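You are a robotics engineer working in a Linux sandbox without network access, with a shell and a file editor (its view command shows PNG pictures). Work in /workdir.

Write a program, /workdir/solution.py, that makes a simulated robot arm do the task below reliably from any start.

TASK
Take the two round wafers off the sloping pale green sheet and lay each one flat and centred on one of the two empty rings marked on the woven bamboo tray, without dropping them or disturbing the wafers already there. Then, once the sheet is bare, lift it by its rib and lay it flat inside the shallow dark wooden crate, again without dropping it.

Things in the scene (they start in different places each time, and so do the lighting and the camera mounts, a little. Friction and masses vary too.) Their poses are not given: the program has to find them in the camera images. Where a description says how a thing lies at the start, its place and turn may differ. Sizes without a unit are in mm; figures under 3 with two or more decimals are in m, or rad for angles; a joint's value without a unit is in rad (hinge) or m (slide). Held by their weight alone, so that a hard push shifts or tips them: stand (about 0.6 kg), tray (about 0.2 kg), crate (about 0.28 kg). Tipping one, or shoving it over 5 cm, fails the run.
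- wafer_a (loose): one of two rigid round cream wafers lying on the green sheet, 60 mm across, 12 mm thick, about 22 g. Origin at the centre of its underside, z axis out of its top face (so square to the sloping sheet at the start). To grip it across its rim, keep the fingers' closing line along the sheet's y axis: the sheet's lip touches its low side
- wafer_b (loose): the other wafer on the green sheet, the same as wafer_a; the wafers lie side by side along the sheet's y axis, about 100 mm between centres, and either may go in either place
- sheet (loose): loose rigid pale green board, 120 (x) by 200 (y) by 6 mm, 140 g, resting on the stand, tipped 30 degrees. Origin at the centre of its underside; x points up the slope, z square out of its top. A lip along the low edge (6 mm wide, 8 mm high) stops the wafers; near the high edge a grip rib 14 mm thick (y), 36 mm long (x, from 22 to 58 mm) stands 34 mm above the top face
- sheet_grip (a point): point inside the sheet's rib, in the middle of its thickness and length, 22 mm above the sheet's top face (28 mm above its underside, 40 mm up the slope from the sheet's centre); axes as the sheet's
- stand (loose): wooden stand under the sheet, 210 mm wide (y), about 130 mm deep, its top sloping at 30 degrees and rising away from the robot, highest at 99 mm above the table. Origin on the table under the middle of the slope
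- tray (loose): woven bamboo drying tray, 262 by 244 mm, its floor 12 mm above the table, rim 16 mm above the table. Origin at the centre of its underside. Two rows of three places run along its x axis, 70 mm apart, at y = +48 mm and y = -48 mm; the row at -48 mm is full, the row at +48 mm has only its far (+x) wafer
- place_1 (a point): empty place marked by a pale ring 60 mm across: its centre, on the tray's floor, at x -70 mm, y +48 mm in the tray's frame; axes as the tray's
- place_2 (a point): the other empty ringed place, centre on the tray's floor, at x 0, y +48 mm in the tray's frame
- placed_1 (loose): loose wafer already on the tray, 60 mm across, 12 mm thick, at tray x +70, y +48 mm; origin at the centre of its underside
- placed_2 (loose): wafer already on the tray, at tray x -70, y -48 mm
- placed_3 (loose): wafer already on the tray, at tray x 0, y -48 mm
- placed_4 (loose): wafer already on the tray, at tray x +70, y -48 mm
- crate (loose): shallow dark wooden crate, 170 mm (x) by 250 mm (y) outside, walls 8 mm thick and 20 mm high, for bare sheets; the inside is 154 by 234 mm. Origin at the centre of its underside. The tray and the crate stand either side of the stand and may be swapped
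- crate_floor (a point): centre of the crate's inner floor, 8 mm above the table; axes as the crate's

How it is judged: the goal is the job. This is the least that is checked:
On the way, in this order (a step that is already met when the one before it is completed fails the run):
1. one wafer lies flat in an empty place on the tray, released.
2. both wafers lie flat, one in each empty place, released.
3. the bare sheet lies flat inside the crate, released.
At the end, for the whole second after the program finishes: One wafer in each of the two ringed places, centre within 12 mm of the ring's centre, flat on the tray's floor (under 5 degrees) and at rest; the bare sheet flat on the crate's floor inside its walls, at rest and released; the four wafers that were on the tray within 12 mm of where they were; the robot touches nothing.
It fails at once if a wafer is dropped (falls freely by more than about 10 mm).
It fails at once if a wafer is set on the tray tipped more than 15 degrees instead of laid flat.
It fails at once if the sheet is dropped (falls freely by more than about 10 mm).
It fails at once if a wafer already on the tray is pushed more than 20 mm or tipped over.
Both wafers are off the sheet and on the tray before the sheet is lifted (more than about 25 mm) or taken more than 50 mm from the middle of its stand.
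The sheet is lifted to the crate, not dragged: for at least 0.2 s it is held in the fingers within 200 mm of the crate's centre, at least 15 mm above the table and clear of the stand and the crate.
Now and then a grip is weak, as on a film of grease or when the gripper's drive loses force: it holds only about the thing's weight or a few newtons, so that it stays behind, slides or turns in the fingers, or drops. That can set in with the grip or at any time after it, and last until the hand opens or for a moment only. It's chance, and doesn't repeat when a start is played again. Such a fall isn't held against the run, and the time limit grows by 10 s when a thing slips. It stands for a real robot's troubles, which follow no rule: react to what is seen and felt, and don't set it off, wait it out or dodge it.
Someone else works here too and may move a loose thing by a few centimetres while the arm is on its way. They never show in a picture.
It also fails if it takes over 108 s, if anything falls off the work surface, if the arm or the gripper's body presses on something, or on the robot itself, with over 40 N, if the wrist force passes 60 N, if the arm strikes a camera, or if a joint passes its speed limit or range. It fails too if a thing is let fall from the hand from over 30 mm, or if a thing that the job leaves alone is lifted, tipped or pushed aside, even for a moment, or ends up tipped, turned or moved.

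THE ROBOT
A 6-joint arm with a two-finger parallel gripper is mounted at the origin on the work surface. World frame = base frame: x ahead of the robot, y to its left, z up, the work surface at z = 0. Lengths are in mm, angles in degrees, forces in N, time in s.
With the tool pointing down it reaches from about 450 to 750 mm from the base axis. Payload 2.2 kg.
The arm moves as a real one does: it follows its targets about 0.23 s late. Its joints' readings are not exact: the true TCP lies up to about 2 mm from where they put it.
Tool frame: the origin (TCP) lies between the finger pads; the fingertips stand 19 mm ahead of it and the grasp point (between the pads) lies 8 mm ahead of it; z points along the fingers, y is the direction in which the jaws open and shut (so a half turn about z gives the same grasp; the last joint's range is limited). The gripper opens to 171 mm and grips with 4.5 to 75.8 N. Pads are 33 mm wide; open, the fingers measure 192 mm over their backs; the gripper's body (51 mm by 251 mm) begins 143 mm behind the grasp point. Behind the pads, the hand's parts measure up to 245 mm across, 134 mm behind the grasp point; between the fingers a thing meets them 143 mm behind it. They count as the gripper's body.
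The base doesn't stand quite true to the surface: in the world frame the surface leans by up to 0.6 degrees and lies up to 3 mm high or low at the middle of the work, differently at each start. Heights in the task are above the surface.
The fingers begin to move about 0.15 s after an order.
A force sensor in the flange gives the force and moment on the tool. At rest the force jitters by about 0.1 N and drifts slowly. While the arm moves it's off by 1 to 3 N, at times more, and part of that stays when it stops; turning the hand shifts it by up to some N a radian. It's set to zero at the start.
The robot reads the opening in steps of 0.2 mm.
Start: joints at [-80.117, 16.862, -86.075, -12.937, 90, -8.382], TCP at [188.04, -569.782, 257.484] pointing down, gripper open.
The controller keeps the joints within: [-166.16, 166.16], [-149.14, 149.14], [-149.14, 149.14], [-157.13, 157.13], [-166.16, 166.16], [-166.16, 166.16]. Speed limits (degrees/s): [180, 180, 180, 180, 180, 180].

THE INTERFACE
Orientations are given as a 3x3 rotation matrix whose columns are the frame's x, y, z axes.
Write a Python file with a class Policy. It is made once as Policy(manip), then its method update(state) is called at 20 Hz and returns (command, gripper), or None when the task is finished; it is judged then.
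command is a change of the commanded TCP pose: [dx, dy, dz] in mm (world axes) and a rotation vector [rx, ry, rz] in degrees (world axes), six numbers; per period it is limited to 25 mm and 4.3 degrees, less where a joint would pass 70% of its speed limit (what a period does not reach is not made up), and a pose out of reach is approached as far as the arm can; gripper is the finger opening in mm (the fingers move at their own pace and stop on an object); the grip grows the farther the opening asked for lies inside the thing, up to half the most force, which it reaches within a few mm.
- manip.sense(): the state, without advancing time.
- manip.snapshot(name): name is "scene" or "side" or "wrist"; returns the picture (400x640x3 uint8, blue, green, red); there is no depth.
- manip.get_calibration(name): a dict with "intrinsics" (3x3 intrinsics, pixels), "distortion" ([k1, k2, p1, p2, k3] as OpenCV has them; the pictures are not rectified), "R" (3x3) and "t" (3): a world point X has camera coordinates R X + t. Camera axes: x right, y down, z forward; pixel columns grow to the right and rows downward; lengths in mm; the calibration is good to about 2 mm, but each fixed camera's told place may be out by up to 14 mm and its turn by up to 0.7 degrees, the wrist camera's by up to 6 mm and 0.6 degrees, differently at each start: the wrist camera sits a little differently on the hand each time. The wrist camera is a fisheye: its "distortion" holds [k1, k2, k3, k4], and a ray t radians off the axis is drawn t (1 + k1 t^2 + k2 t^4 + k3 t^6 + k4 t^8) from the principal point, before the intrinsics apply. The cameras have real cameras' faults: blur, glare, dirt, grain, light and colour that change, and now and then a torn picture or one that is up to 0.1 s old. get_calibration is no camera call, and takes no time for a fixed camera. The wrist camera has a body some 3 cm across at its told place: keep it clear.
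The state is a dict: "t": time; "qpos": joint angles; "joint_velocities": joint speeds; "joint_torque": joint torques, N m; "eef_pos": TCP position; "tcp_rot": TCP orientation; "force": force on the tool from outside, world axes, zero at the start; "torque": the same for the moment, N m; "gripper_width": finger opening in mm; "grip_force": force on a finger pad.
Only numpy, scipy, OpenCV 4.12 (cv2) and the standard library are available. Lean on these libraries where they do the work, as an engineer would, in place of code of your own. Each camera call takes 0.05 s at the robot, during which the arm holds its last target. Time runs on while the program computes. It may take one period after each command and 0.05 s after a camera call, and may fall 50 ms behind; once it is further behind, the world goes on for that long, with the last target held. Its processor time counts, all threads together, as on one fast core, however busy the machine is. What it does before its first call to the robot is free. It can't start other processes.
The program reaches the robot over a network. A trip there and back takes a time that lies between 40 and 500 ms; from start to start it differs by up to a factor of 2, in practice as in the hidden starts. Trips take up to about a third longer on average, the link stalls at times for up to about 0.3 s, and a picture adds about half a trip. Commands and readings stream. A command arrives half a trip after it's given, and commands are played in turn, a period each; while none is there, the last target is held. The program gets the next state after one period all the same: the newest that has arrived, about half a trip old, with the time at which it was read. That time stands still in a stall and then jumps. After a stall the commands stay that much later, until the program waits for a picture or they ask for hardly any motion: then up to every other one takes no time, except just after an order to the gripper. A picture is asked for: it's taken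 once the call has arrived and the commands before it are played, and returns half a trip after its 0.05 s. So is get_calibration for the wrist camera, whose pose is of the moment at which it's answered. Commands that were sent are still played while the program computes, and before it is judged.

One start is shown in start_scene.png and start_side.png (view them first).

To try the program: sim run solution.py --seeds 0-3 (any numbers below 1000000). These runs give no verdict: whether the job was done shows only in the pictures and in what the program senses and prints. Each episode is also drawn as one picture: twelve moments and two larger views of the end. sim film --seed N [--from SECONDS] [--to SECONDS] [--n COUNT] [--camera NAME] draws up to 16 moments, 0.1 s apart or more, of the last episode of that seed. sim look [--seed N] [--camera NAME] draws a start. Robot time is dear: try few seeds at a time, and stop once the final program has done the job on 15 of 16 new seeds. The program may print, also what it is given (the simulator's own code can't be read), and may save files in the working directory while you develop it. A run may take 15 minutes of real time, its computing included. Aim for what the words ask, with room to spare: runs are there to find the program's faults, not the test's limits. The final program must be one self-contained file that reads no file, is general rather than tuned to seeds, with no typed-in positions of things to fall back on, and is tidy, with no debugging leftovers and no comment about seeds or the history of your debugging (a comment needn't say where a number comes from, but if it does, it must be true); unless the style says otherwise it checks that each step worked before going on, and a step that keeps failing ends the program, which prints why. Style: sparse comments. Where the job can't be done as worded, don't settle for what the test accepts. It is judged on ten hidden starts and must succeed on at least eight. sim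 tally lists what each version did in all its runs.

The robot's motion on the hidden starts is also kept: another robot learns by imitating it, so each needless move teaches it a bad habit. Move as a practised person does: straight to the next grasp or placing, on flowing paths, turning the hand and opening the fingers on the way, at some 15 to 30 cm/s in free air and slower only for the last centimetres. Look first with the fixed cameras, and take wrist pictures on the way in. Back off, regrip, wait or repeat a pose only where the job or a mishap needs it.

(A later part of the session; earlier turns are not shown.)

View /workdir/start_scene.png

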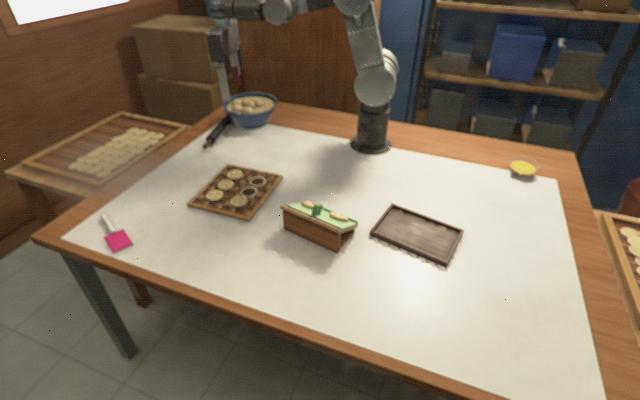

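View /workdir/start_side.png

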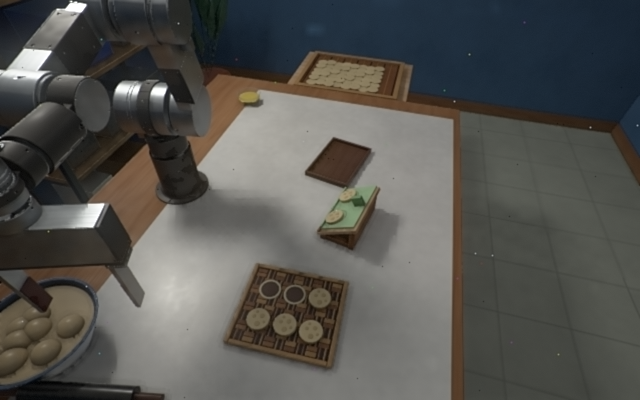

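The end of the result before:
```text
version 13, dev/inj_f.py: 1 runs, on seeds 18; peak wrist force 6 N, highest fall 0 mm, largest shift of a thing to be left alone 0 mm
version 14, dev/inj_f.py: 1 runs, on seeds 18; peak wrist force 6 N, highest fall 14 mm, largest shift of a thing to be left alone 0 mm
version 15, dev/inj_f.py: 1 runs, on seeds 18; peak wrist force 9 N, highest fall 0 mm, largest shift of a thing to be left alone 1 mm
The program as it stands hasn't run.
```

```bash
cd /workdir && sim run solution.py --seeds 100-103 | sed 's/(forces smoothed.*limit)//'
```

```text
seed 100: ran (31.88 s, 0.48 s of it while the program computed)
  peaks : {'wrist_N': 5.14, 'joint_speed': 0.46}
  printed:
    done: both wafers are in their rings and the sheet is in the crate
seed 101: ran (36.42 s, 0.56 s of it while the program computed)
  peaks : {'wrist_N': 8.9, 'joint_speed': 0.49}
  printed:
    6.3 s: it slipped out of the fingers
    done: both wafers are in their rings and the sheet is in the crate
seed 102: ran (33.68 s, 0.49 s of it while the program computed)
  peaks : {'wrist_N': 13.18, 'joint_speed': 0.48}; upsets: ['crate was moved 26 mm at 27.9 s']
  printed:
    done: both wafers are in their rings and the sheet is in the crate
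seed 103: ran (33.56 s, 0.45 s of it while the program computed)
  peaks : {'wrist_N': 8.65, 'joint_speed': 0.43}; upsets: ['crate was moved 18 mm at 27.7 s']
  printed:
    done: both wafers are in their rings and the sheet is in the crate
seed 100 drawn, picture: /workdir/pics/film_32_100.png
seed 101 drawn, picture: /workdir/pics/film_32_101.png
seed 102 drawn, picture: /workdir/pics/film_32_102.png
seed 103 drawn, picture: /workdir/pics/film_32_103.png
4 run
```

```bash
cd /workdir && cat > dev/ends.py <<'E'
import sys,glob,cv2,numpy as np
ims=[]
for s in sys.argv[1:]:
    f=max(glob.glob(f'pics/film_*_{s}.png'),key=lambda f:int(f.split('_')[1])); im=cv2.imread(f)[675:]
    a=cv2.resize(im[60:420,720:1080],None,fx=1.5,fy=1.5,interpolation=cv2.INTER_CUBIC); b=cv2.resize(im[130:310,200:400],(400,360),interpolation=cv2.INTER_CUBIC)
    im=np.hstack([a,np.vstack([b,np.zeros((180,400,3),'u1')])]); cv2.putText(im,s,(560,450),0,1.5,(0,255,255),2); ims.append(im)
cv2.imwrite('dev/a.png',np.vstack([np.hstack(ims[i:i+2]) for i in range(0,len(ims),2)]))
E
python3 dev/ends.py 100 101 102 103; sim tally | tail -2
```

View /workdir/dev/a.png

View /workdir/pics/film_32_101.png

```text
version 15, dev/inj_f.py: 1 runs, on seeds 18; peak wrist force 9 N, highest fall 0 mm, largest shift of a thing to be left alone 1 mm
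version 16, solution.py as it stands: 4 runs, on seeds 100-103; peak wrist force 13 N, highest fall 0 mm, largest shift of a thing to be left alone 1 mm
```

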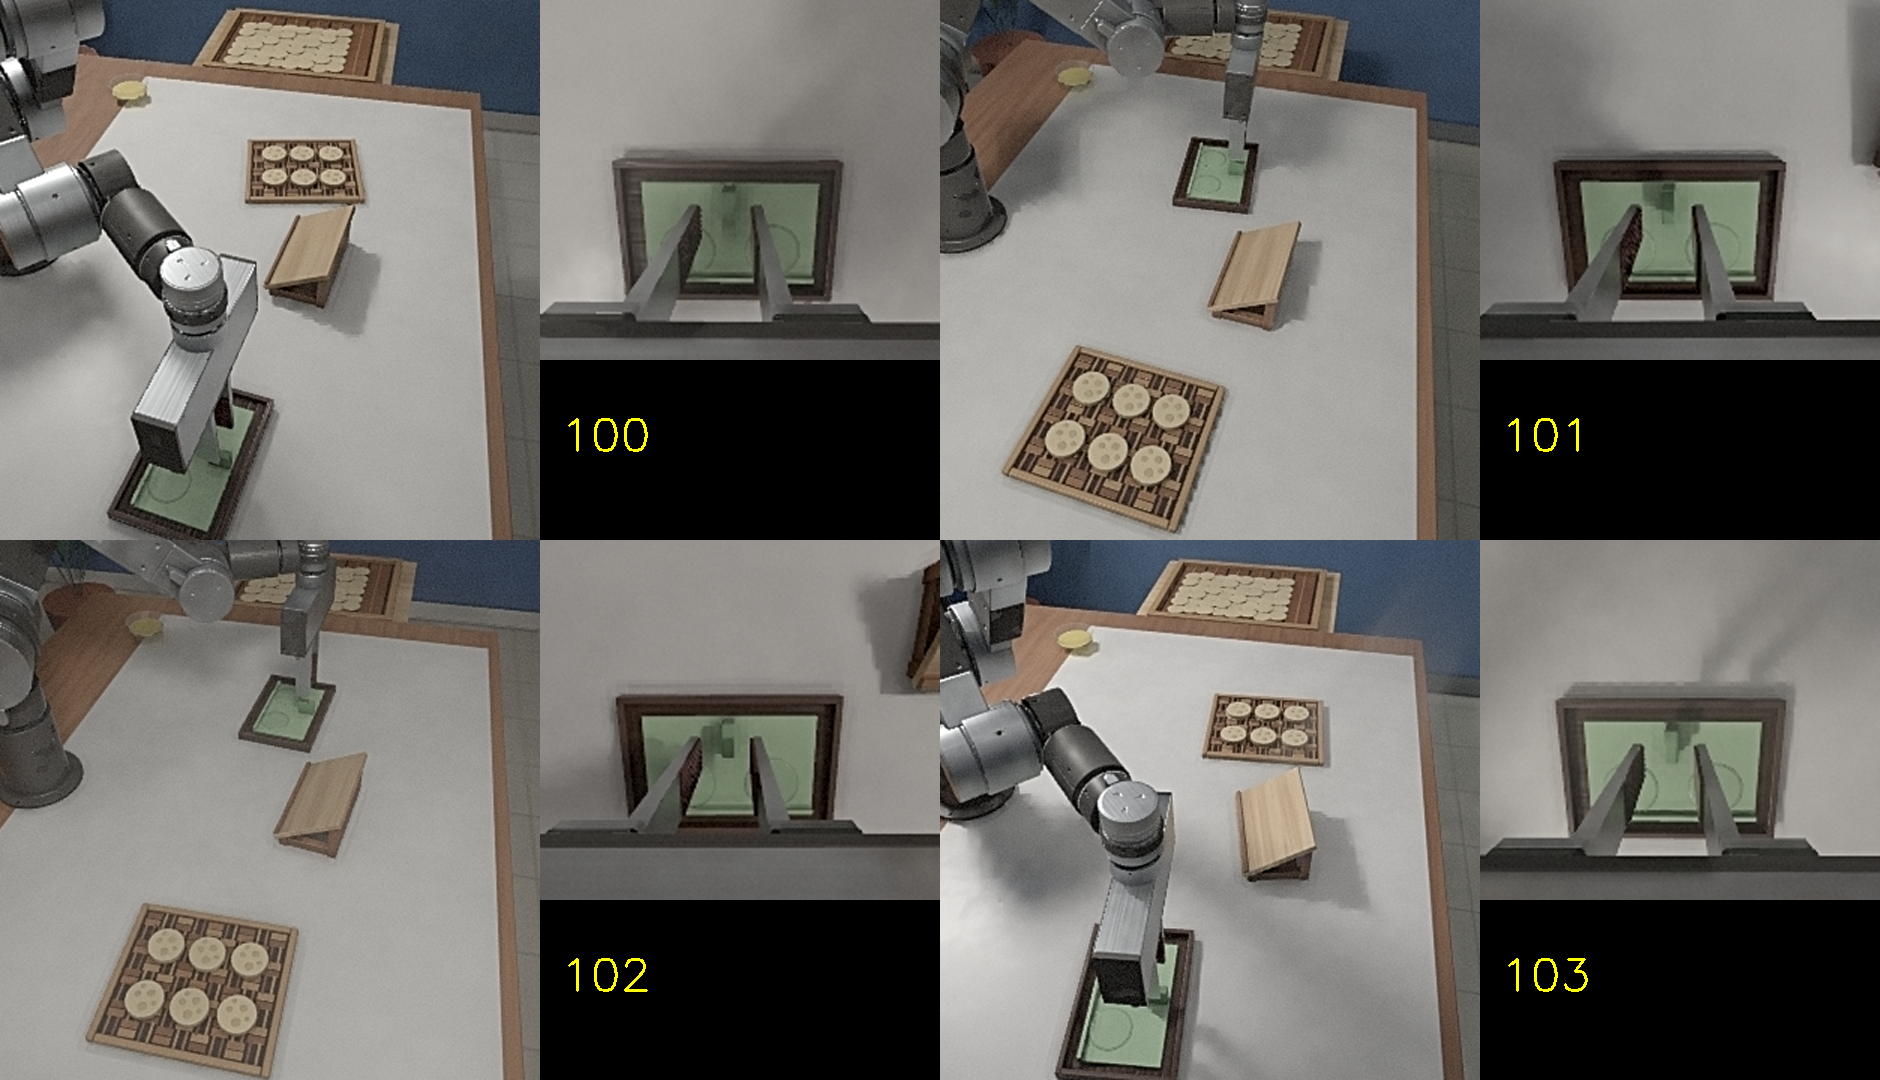

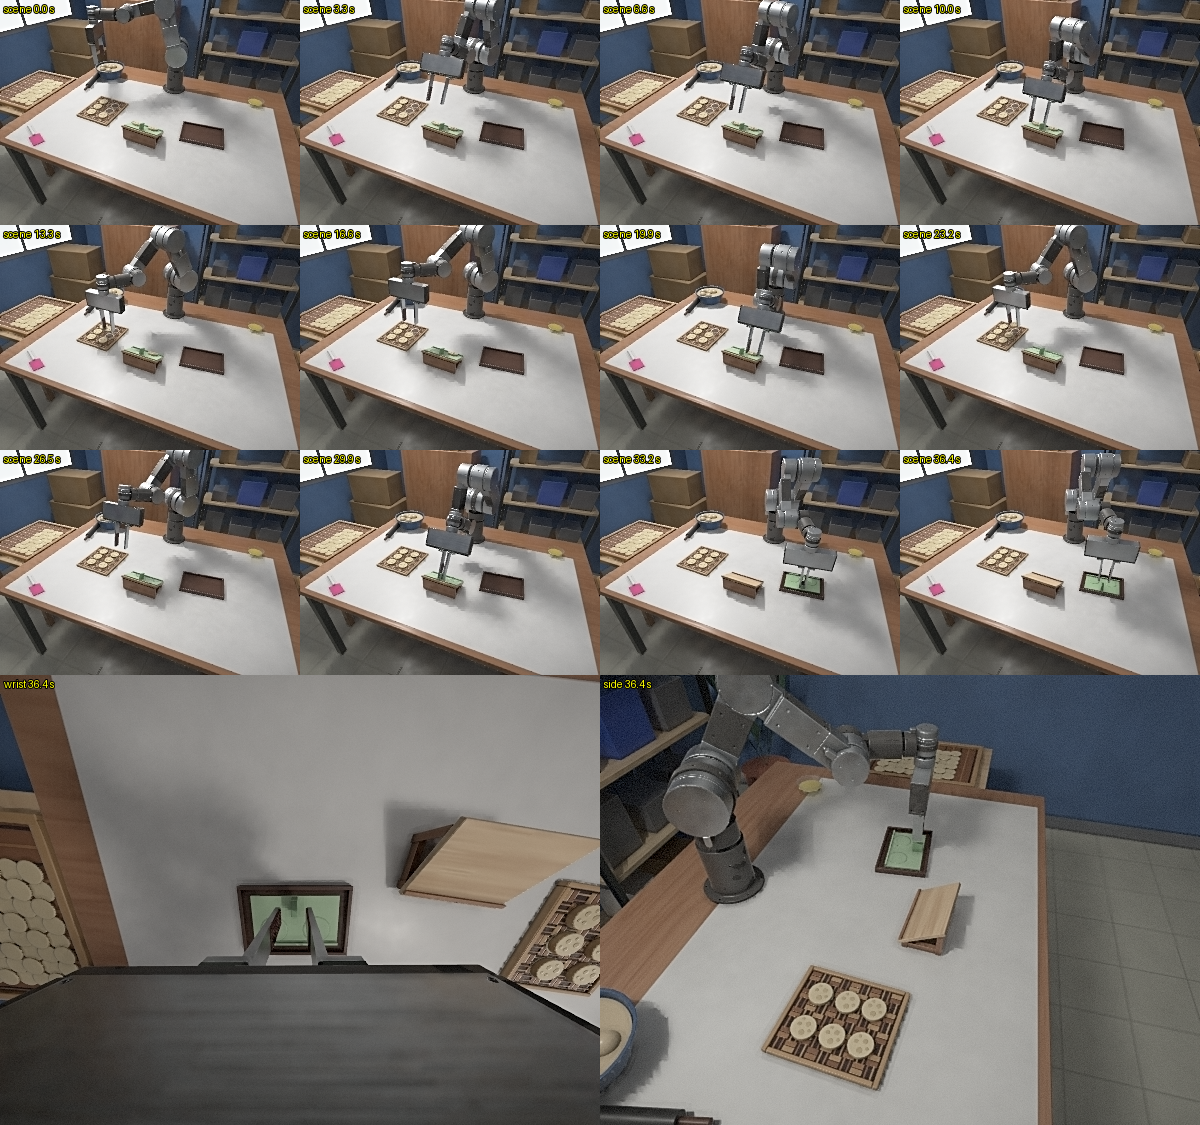

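```bash
cd /workdir && sim run solution.py --seeds 104-109 | sed 's/(forces smoothed.*limit)//' | grep -v -e drawn -e printed; python3 dev/ends.py 104 105 106 107 108 109; sim tally | tail -1
```

View /workdir/dev/a.png

```text
seed 104: ran (31.37 s, 0.56 s of it while the program computed)
  peaks : {'wrist_N': 8.95, 'joint_speed': 0.48}
    done: both wafers are in their rings and the sheet is in the crate
seed 105: ran (30.62 s, 0.45 s of it while the program computed)
  peaks : {'wrist_N': 6.66, 'joint_speed': 0.5}; upsets: ['crate was moved 29 mm at 25.1 s']
    done: both wafers are in their rings and the sheet is in the crate
seed 106: ran (32.2 s, 0.47 s of it while the program computed)
  peaks : {'wrist_N': 5.85, 'joint_speed': 0.49}
    done: both wafers are in their rings and the sheet is in the crate
seed 107: ran (31.12 s, 0.57 s of it while the program computed)
  peaks : {'wrist_N': 6.46, 'joint_speed': 0.5}
    done: both wafers are in their rings and the sheet is in the crate
seed 108: ran (32.66 s, 0.4 s of it while the program computed)
  peaks : {'wrist_N': 8.05, 'joint_speed': 0.51}; upsets: ['crate was moved 27 mm at 26.8 s']
    done: both wafers are in their rings and the sheet is in the crate
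seed 109: ran (32.99 s, 0.47 s of it while the program computed)
  peaks : {'wrist_N': 9.01, 'joint_speed': 0.5}
    done: both wafers are in their rings and the sheet is in the crate
6 run
version 16, solution.py as it stands: 10 runs, on seeds 100-109; peak wrist force 13 N, highest fall 0 mm, largest shift of a thing to be left alone 1 mm
```

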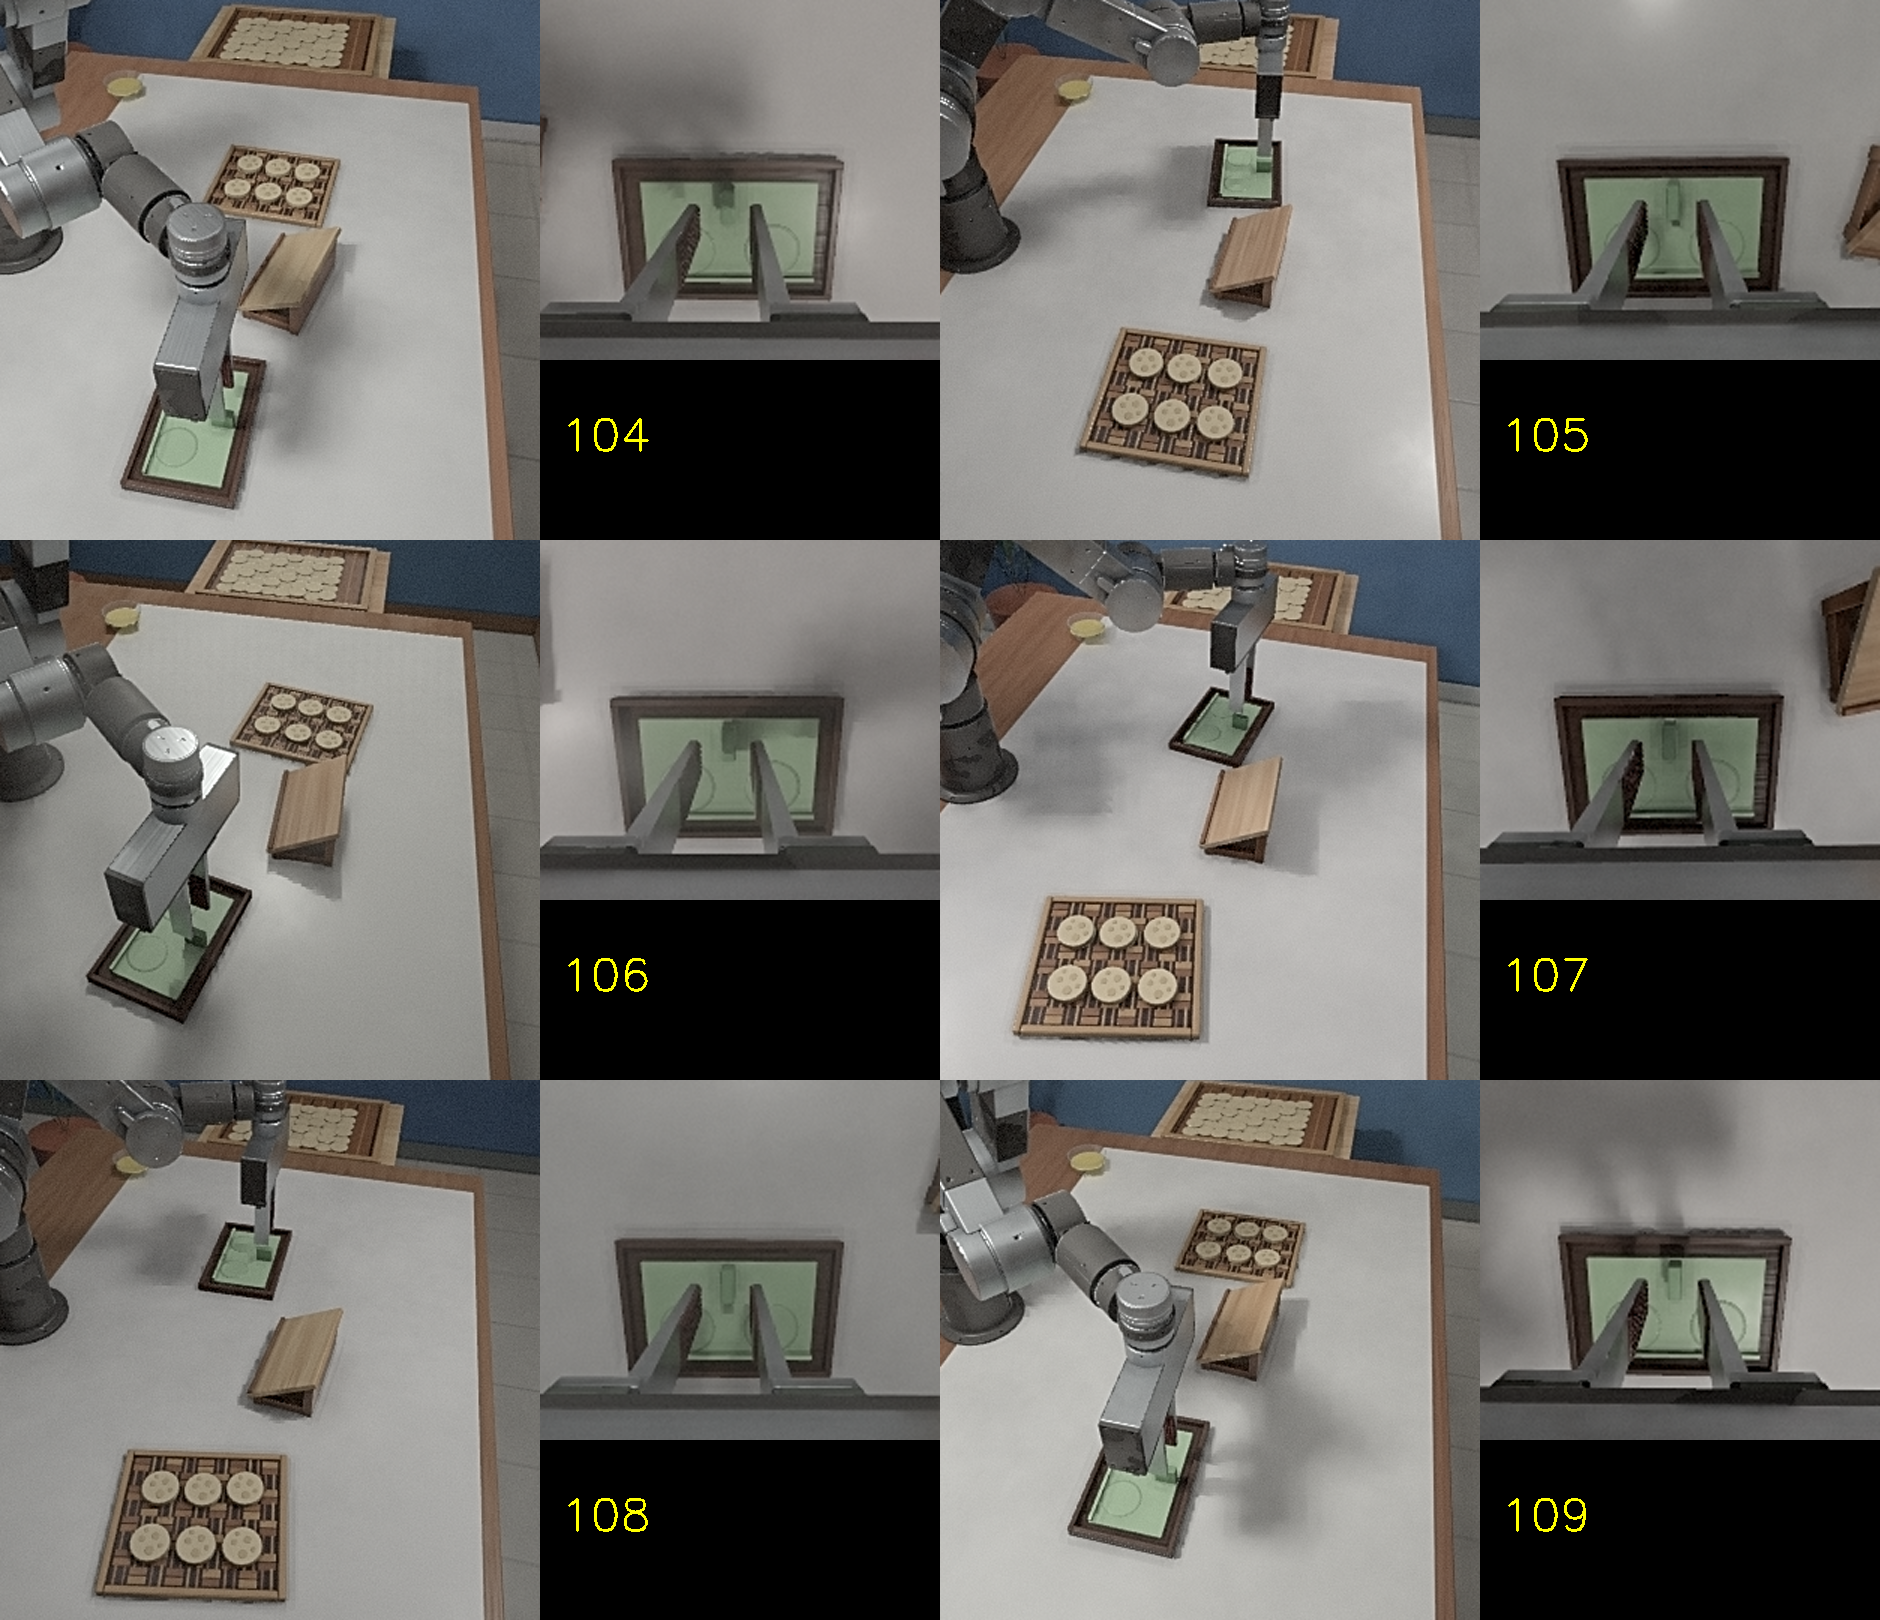

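```bash
cd /workdir && sim run solution.py --seeds 110-115 | sed 's/(forces smoothed.*limit)//' | grep -v -e drawn -e printed; python3 dev/ends.py 110 111 112 113 114 115; sim tally | tail -1
```

View /workdir/dev/a.png

```text
seed 110: ran (33.54 s, 0.57 s of it while the program computed)
  peaks : {'wrist_N': 7.75, 'joint_speed': 0.47}
    done: both wafers are in their rings and the sheet is in the crate
seed 111: ran (33.93 s, 0.47 s of it while the program computed)
  peaks : {'wrist_N': 14.08, 'joint_speed': 0.46}
    done: both wafers are in their rings and the sheet is in the crate
seed 112: ran (32.81 s, 0.49 s of it while the program computed)
  peaks : {'wrist_N': 8.4, 'joint_speed': 0.42}
    done: both wafers are in their rings and the sheet is in the crate
seed 113: ran (30.36 s, 0.47 s of it while the program computed)
  peaks : {'wrist_N': 16.51, 'joint_speed': 0.51}
    done: both wafers are in their rings and the sheet is in the crate
seed 114: ran (38.47 s, 0.55 s of it while the program computed)
  peaks : {'wrist_N': 7.98, 'joint_speed': 0.49}
    17.3 s: it slipped out of the fingers
    done: both wafers are in their rings and the sheet is in the crate
seed 115: ran (31.61 s, 0.47 s of it while the program computed)
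  peaks : {'wrist_N': 10.95, 'joint_speed': 0.42}
    done: both wafers are in their rings and the sheet is in the crate
6 run
version 16, solution.py as it stands: 16 runs, on seeds 100-115; peak wrist force 16 N, highest fall 0 mm, largest shift of a thing to be left alone 3 mm
```

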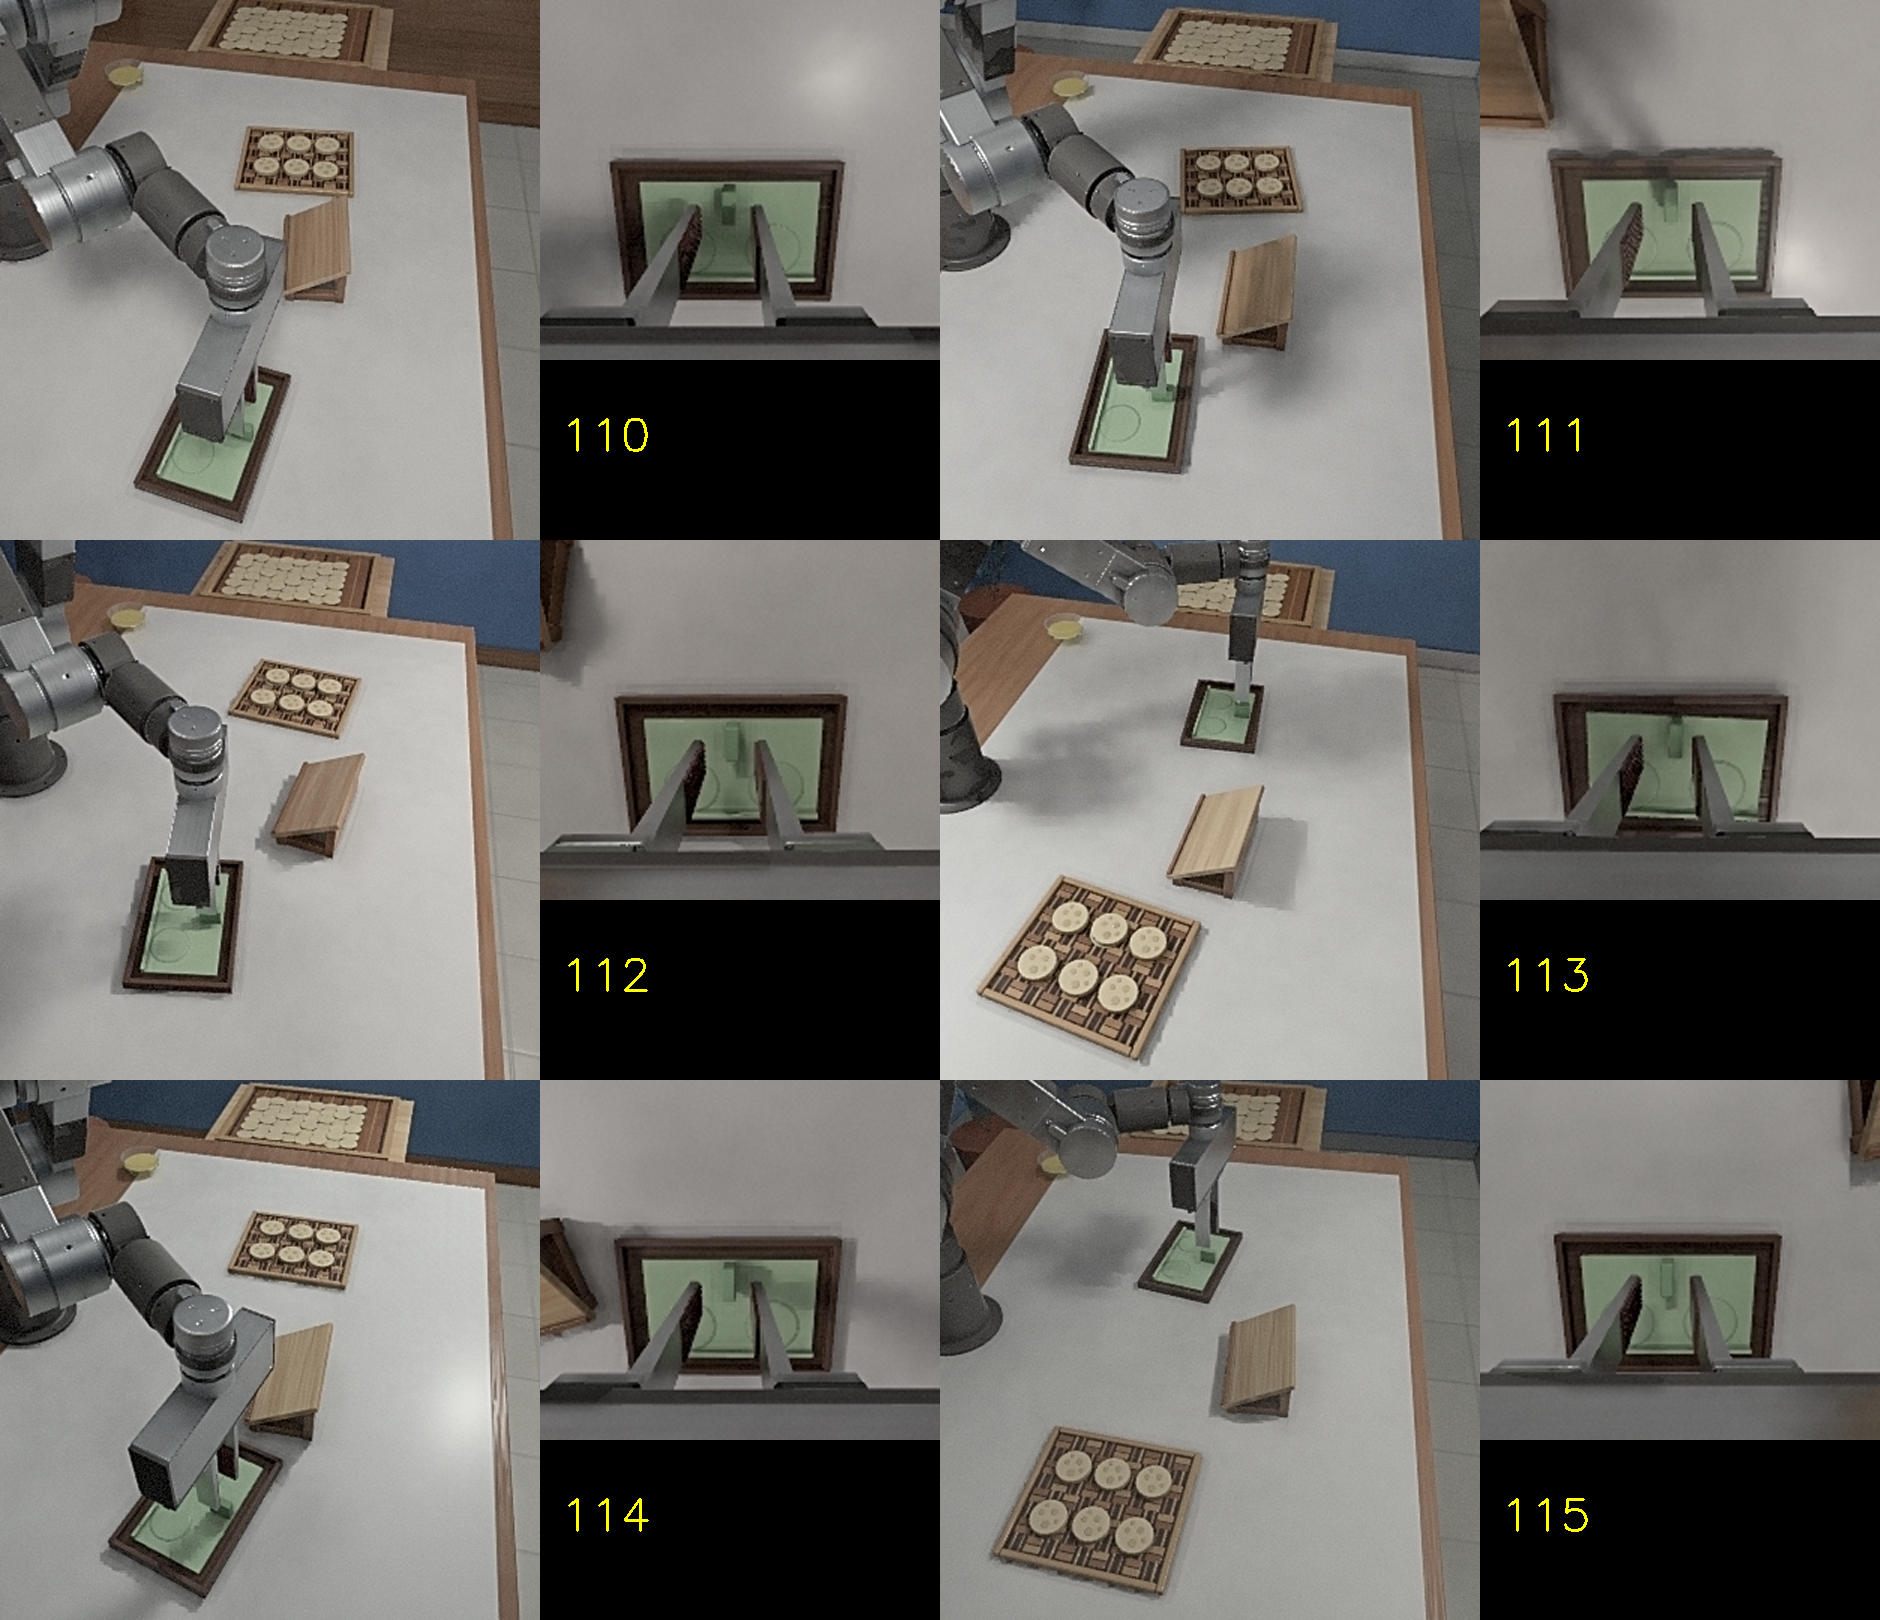

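```bash
cd /workdir && sim film --seed 114 --from 15.5 --to 22 --n 8 --camera wrist; sim film --seed 113 --from 22 --to 29.5 --n 16 --camera wrist; grep -nE "open\(|seed|pickle|imwrite|debug|TODO" solution.py; grep -n "^ *#" solution.py; wc -l solution.py; ls -t pics | head -2
```

```text
picture: /workdir/pics/part_7_114.png
picture: /workdir/pics/part_8_113.png
26:# The fingertips touch things this much sooner than the wrist pictures suggest.
29:# Colour weights (blue, green, red) whose sum is higher inside an outline than outside it.
37:# How far a fit may stray from its prior: x, y, z, then turns about them.
43:# Pixels to search either side of an outline, pass by pass, from a rough start.
47:# ---------------------------------------------------------------- frames
107:# ---------------------------------------------------------------- pictures
181:# ---------------------------------------------------------------- outlines
182:# An outline has a row per sample: point, tangent (anticlockwise as seen) and colour weights.
183:# A model gives a thing's outline, in its own frame, for an eye at a given point.
252:# ---------------------------------------------------------------- finding things
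253:# The finders return a frame and its support: the share of the outline in sight that lies on an edge.
442:    # Turns past the one that faces the camera look the same as smaller ones.
458:# ---------------------------------------------------------------- motion
469:# Link lengths, fitted to joint readings, and the shoulder-to-wrist spans that keep the elbow in range.
501:    # The lower bound fades out along a straight line, so that the hand never has to snap.
551:# ---------------------------------------------------------------- what is where
687:# ---------------------------------------------------------------- the job
743:    # ---- sensing
759:            # The picture is a little older than the state, and the arm is still closing in on its target.
806:    # ---- moving
917:    # ---- wafers
1017:    # ---- the sheet
1097 solution.py
part_8_113.png
part_7_114.png
```

View /workdir/pics/part_7_114.png

View /workdir/pics/part_8_113.png

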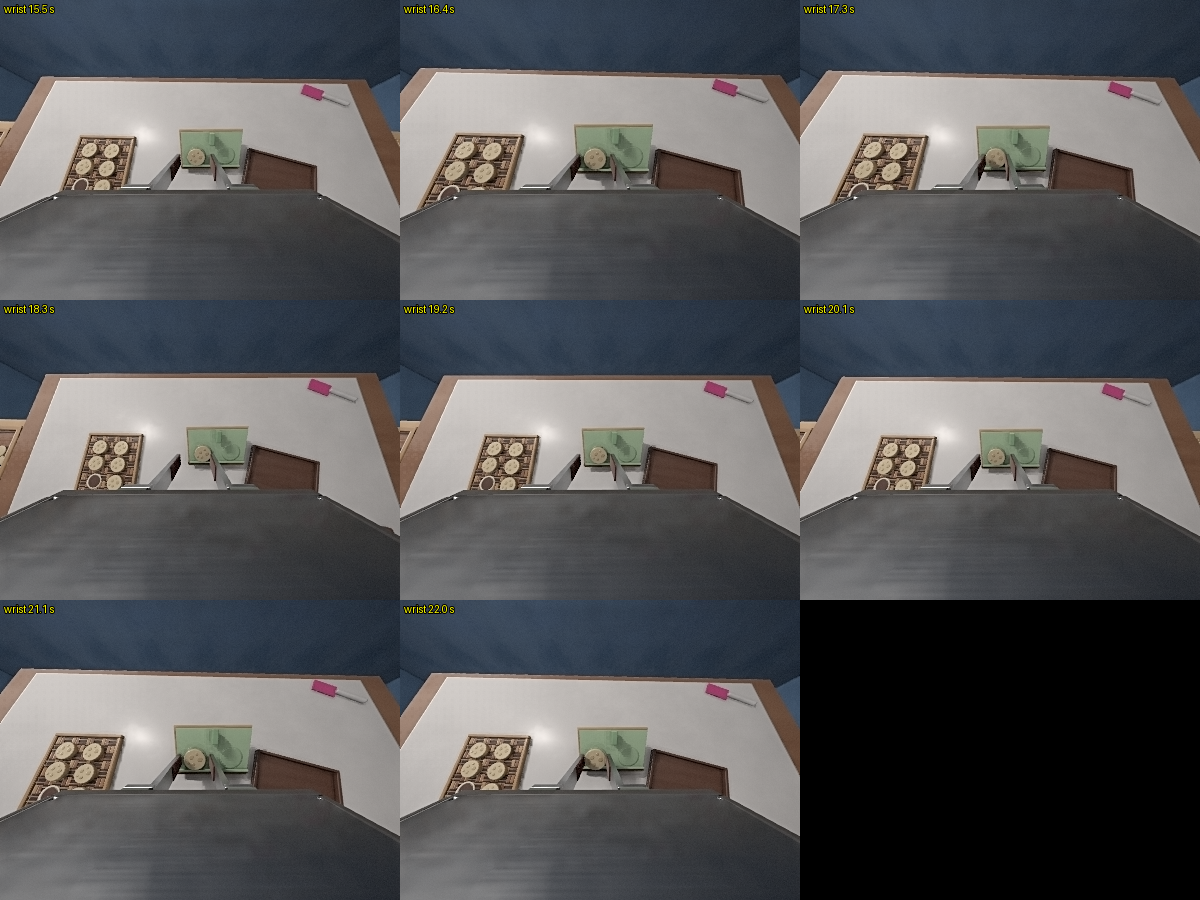

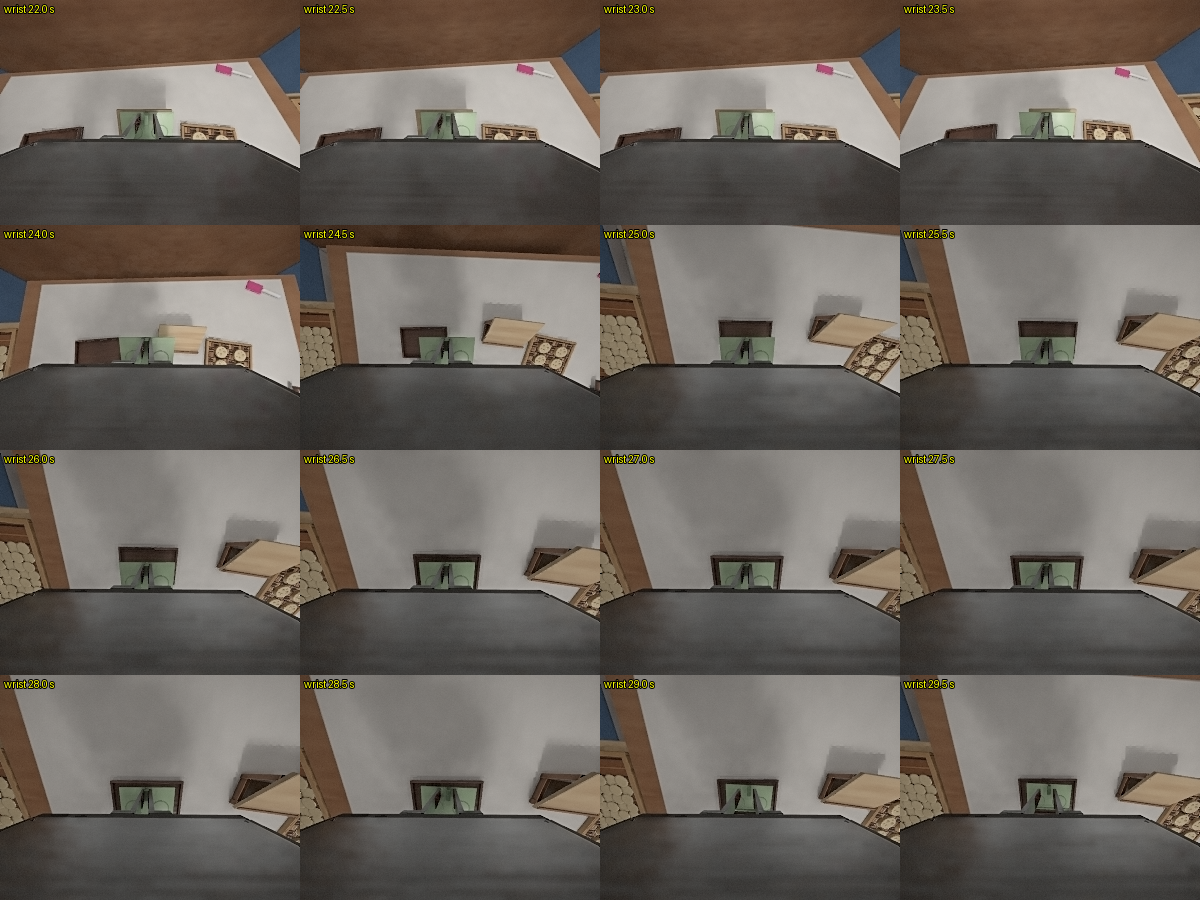

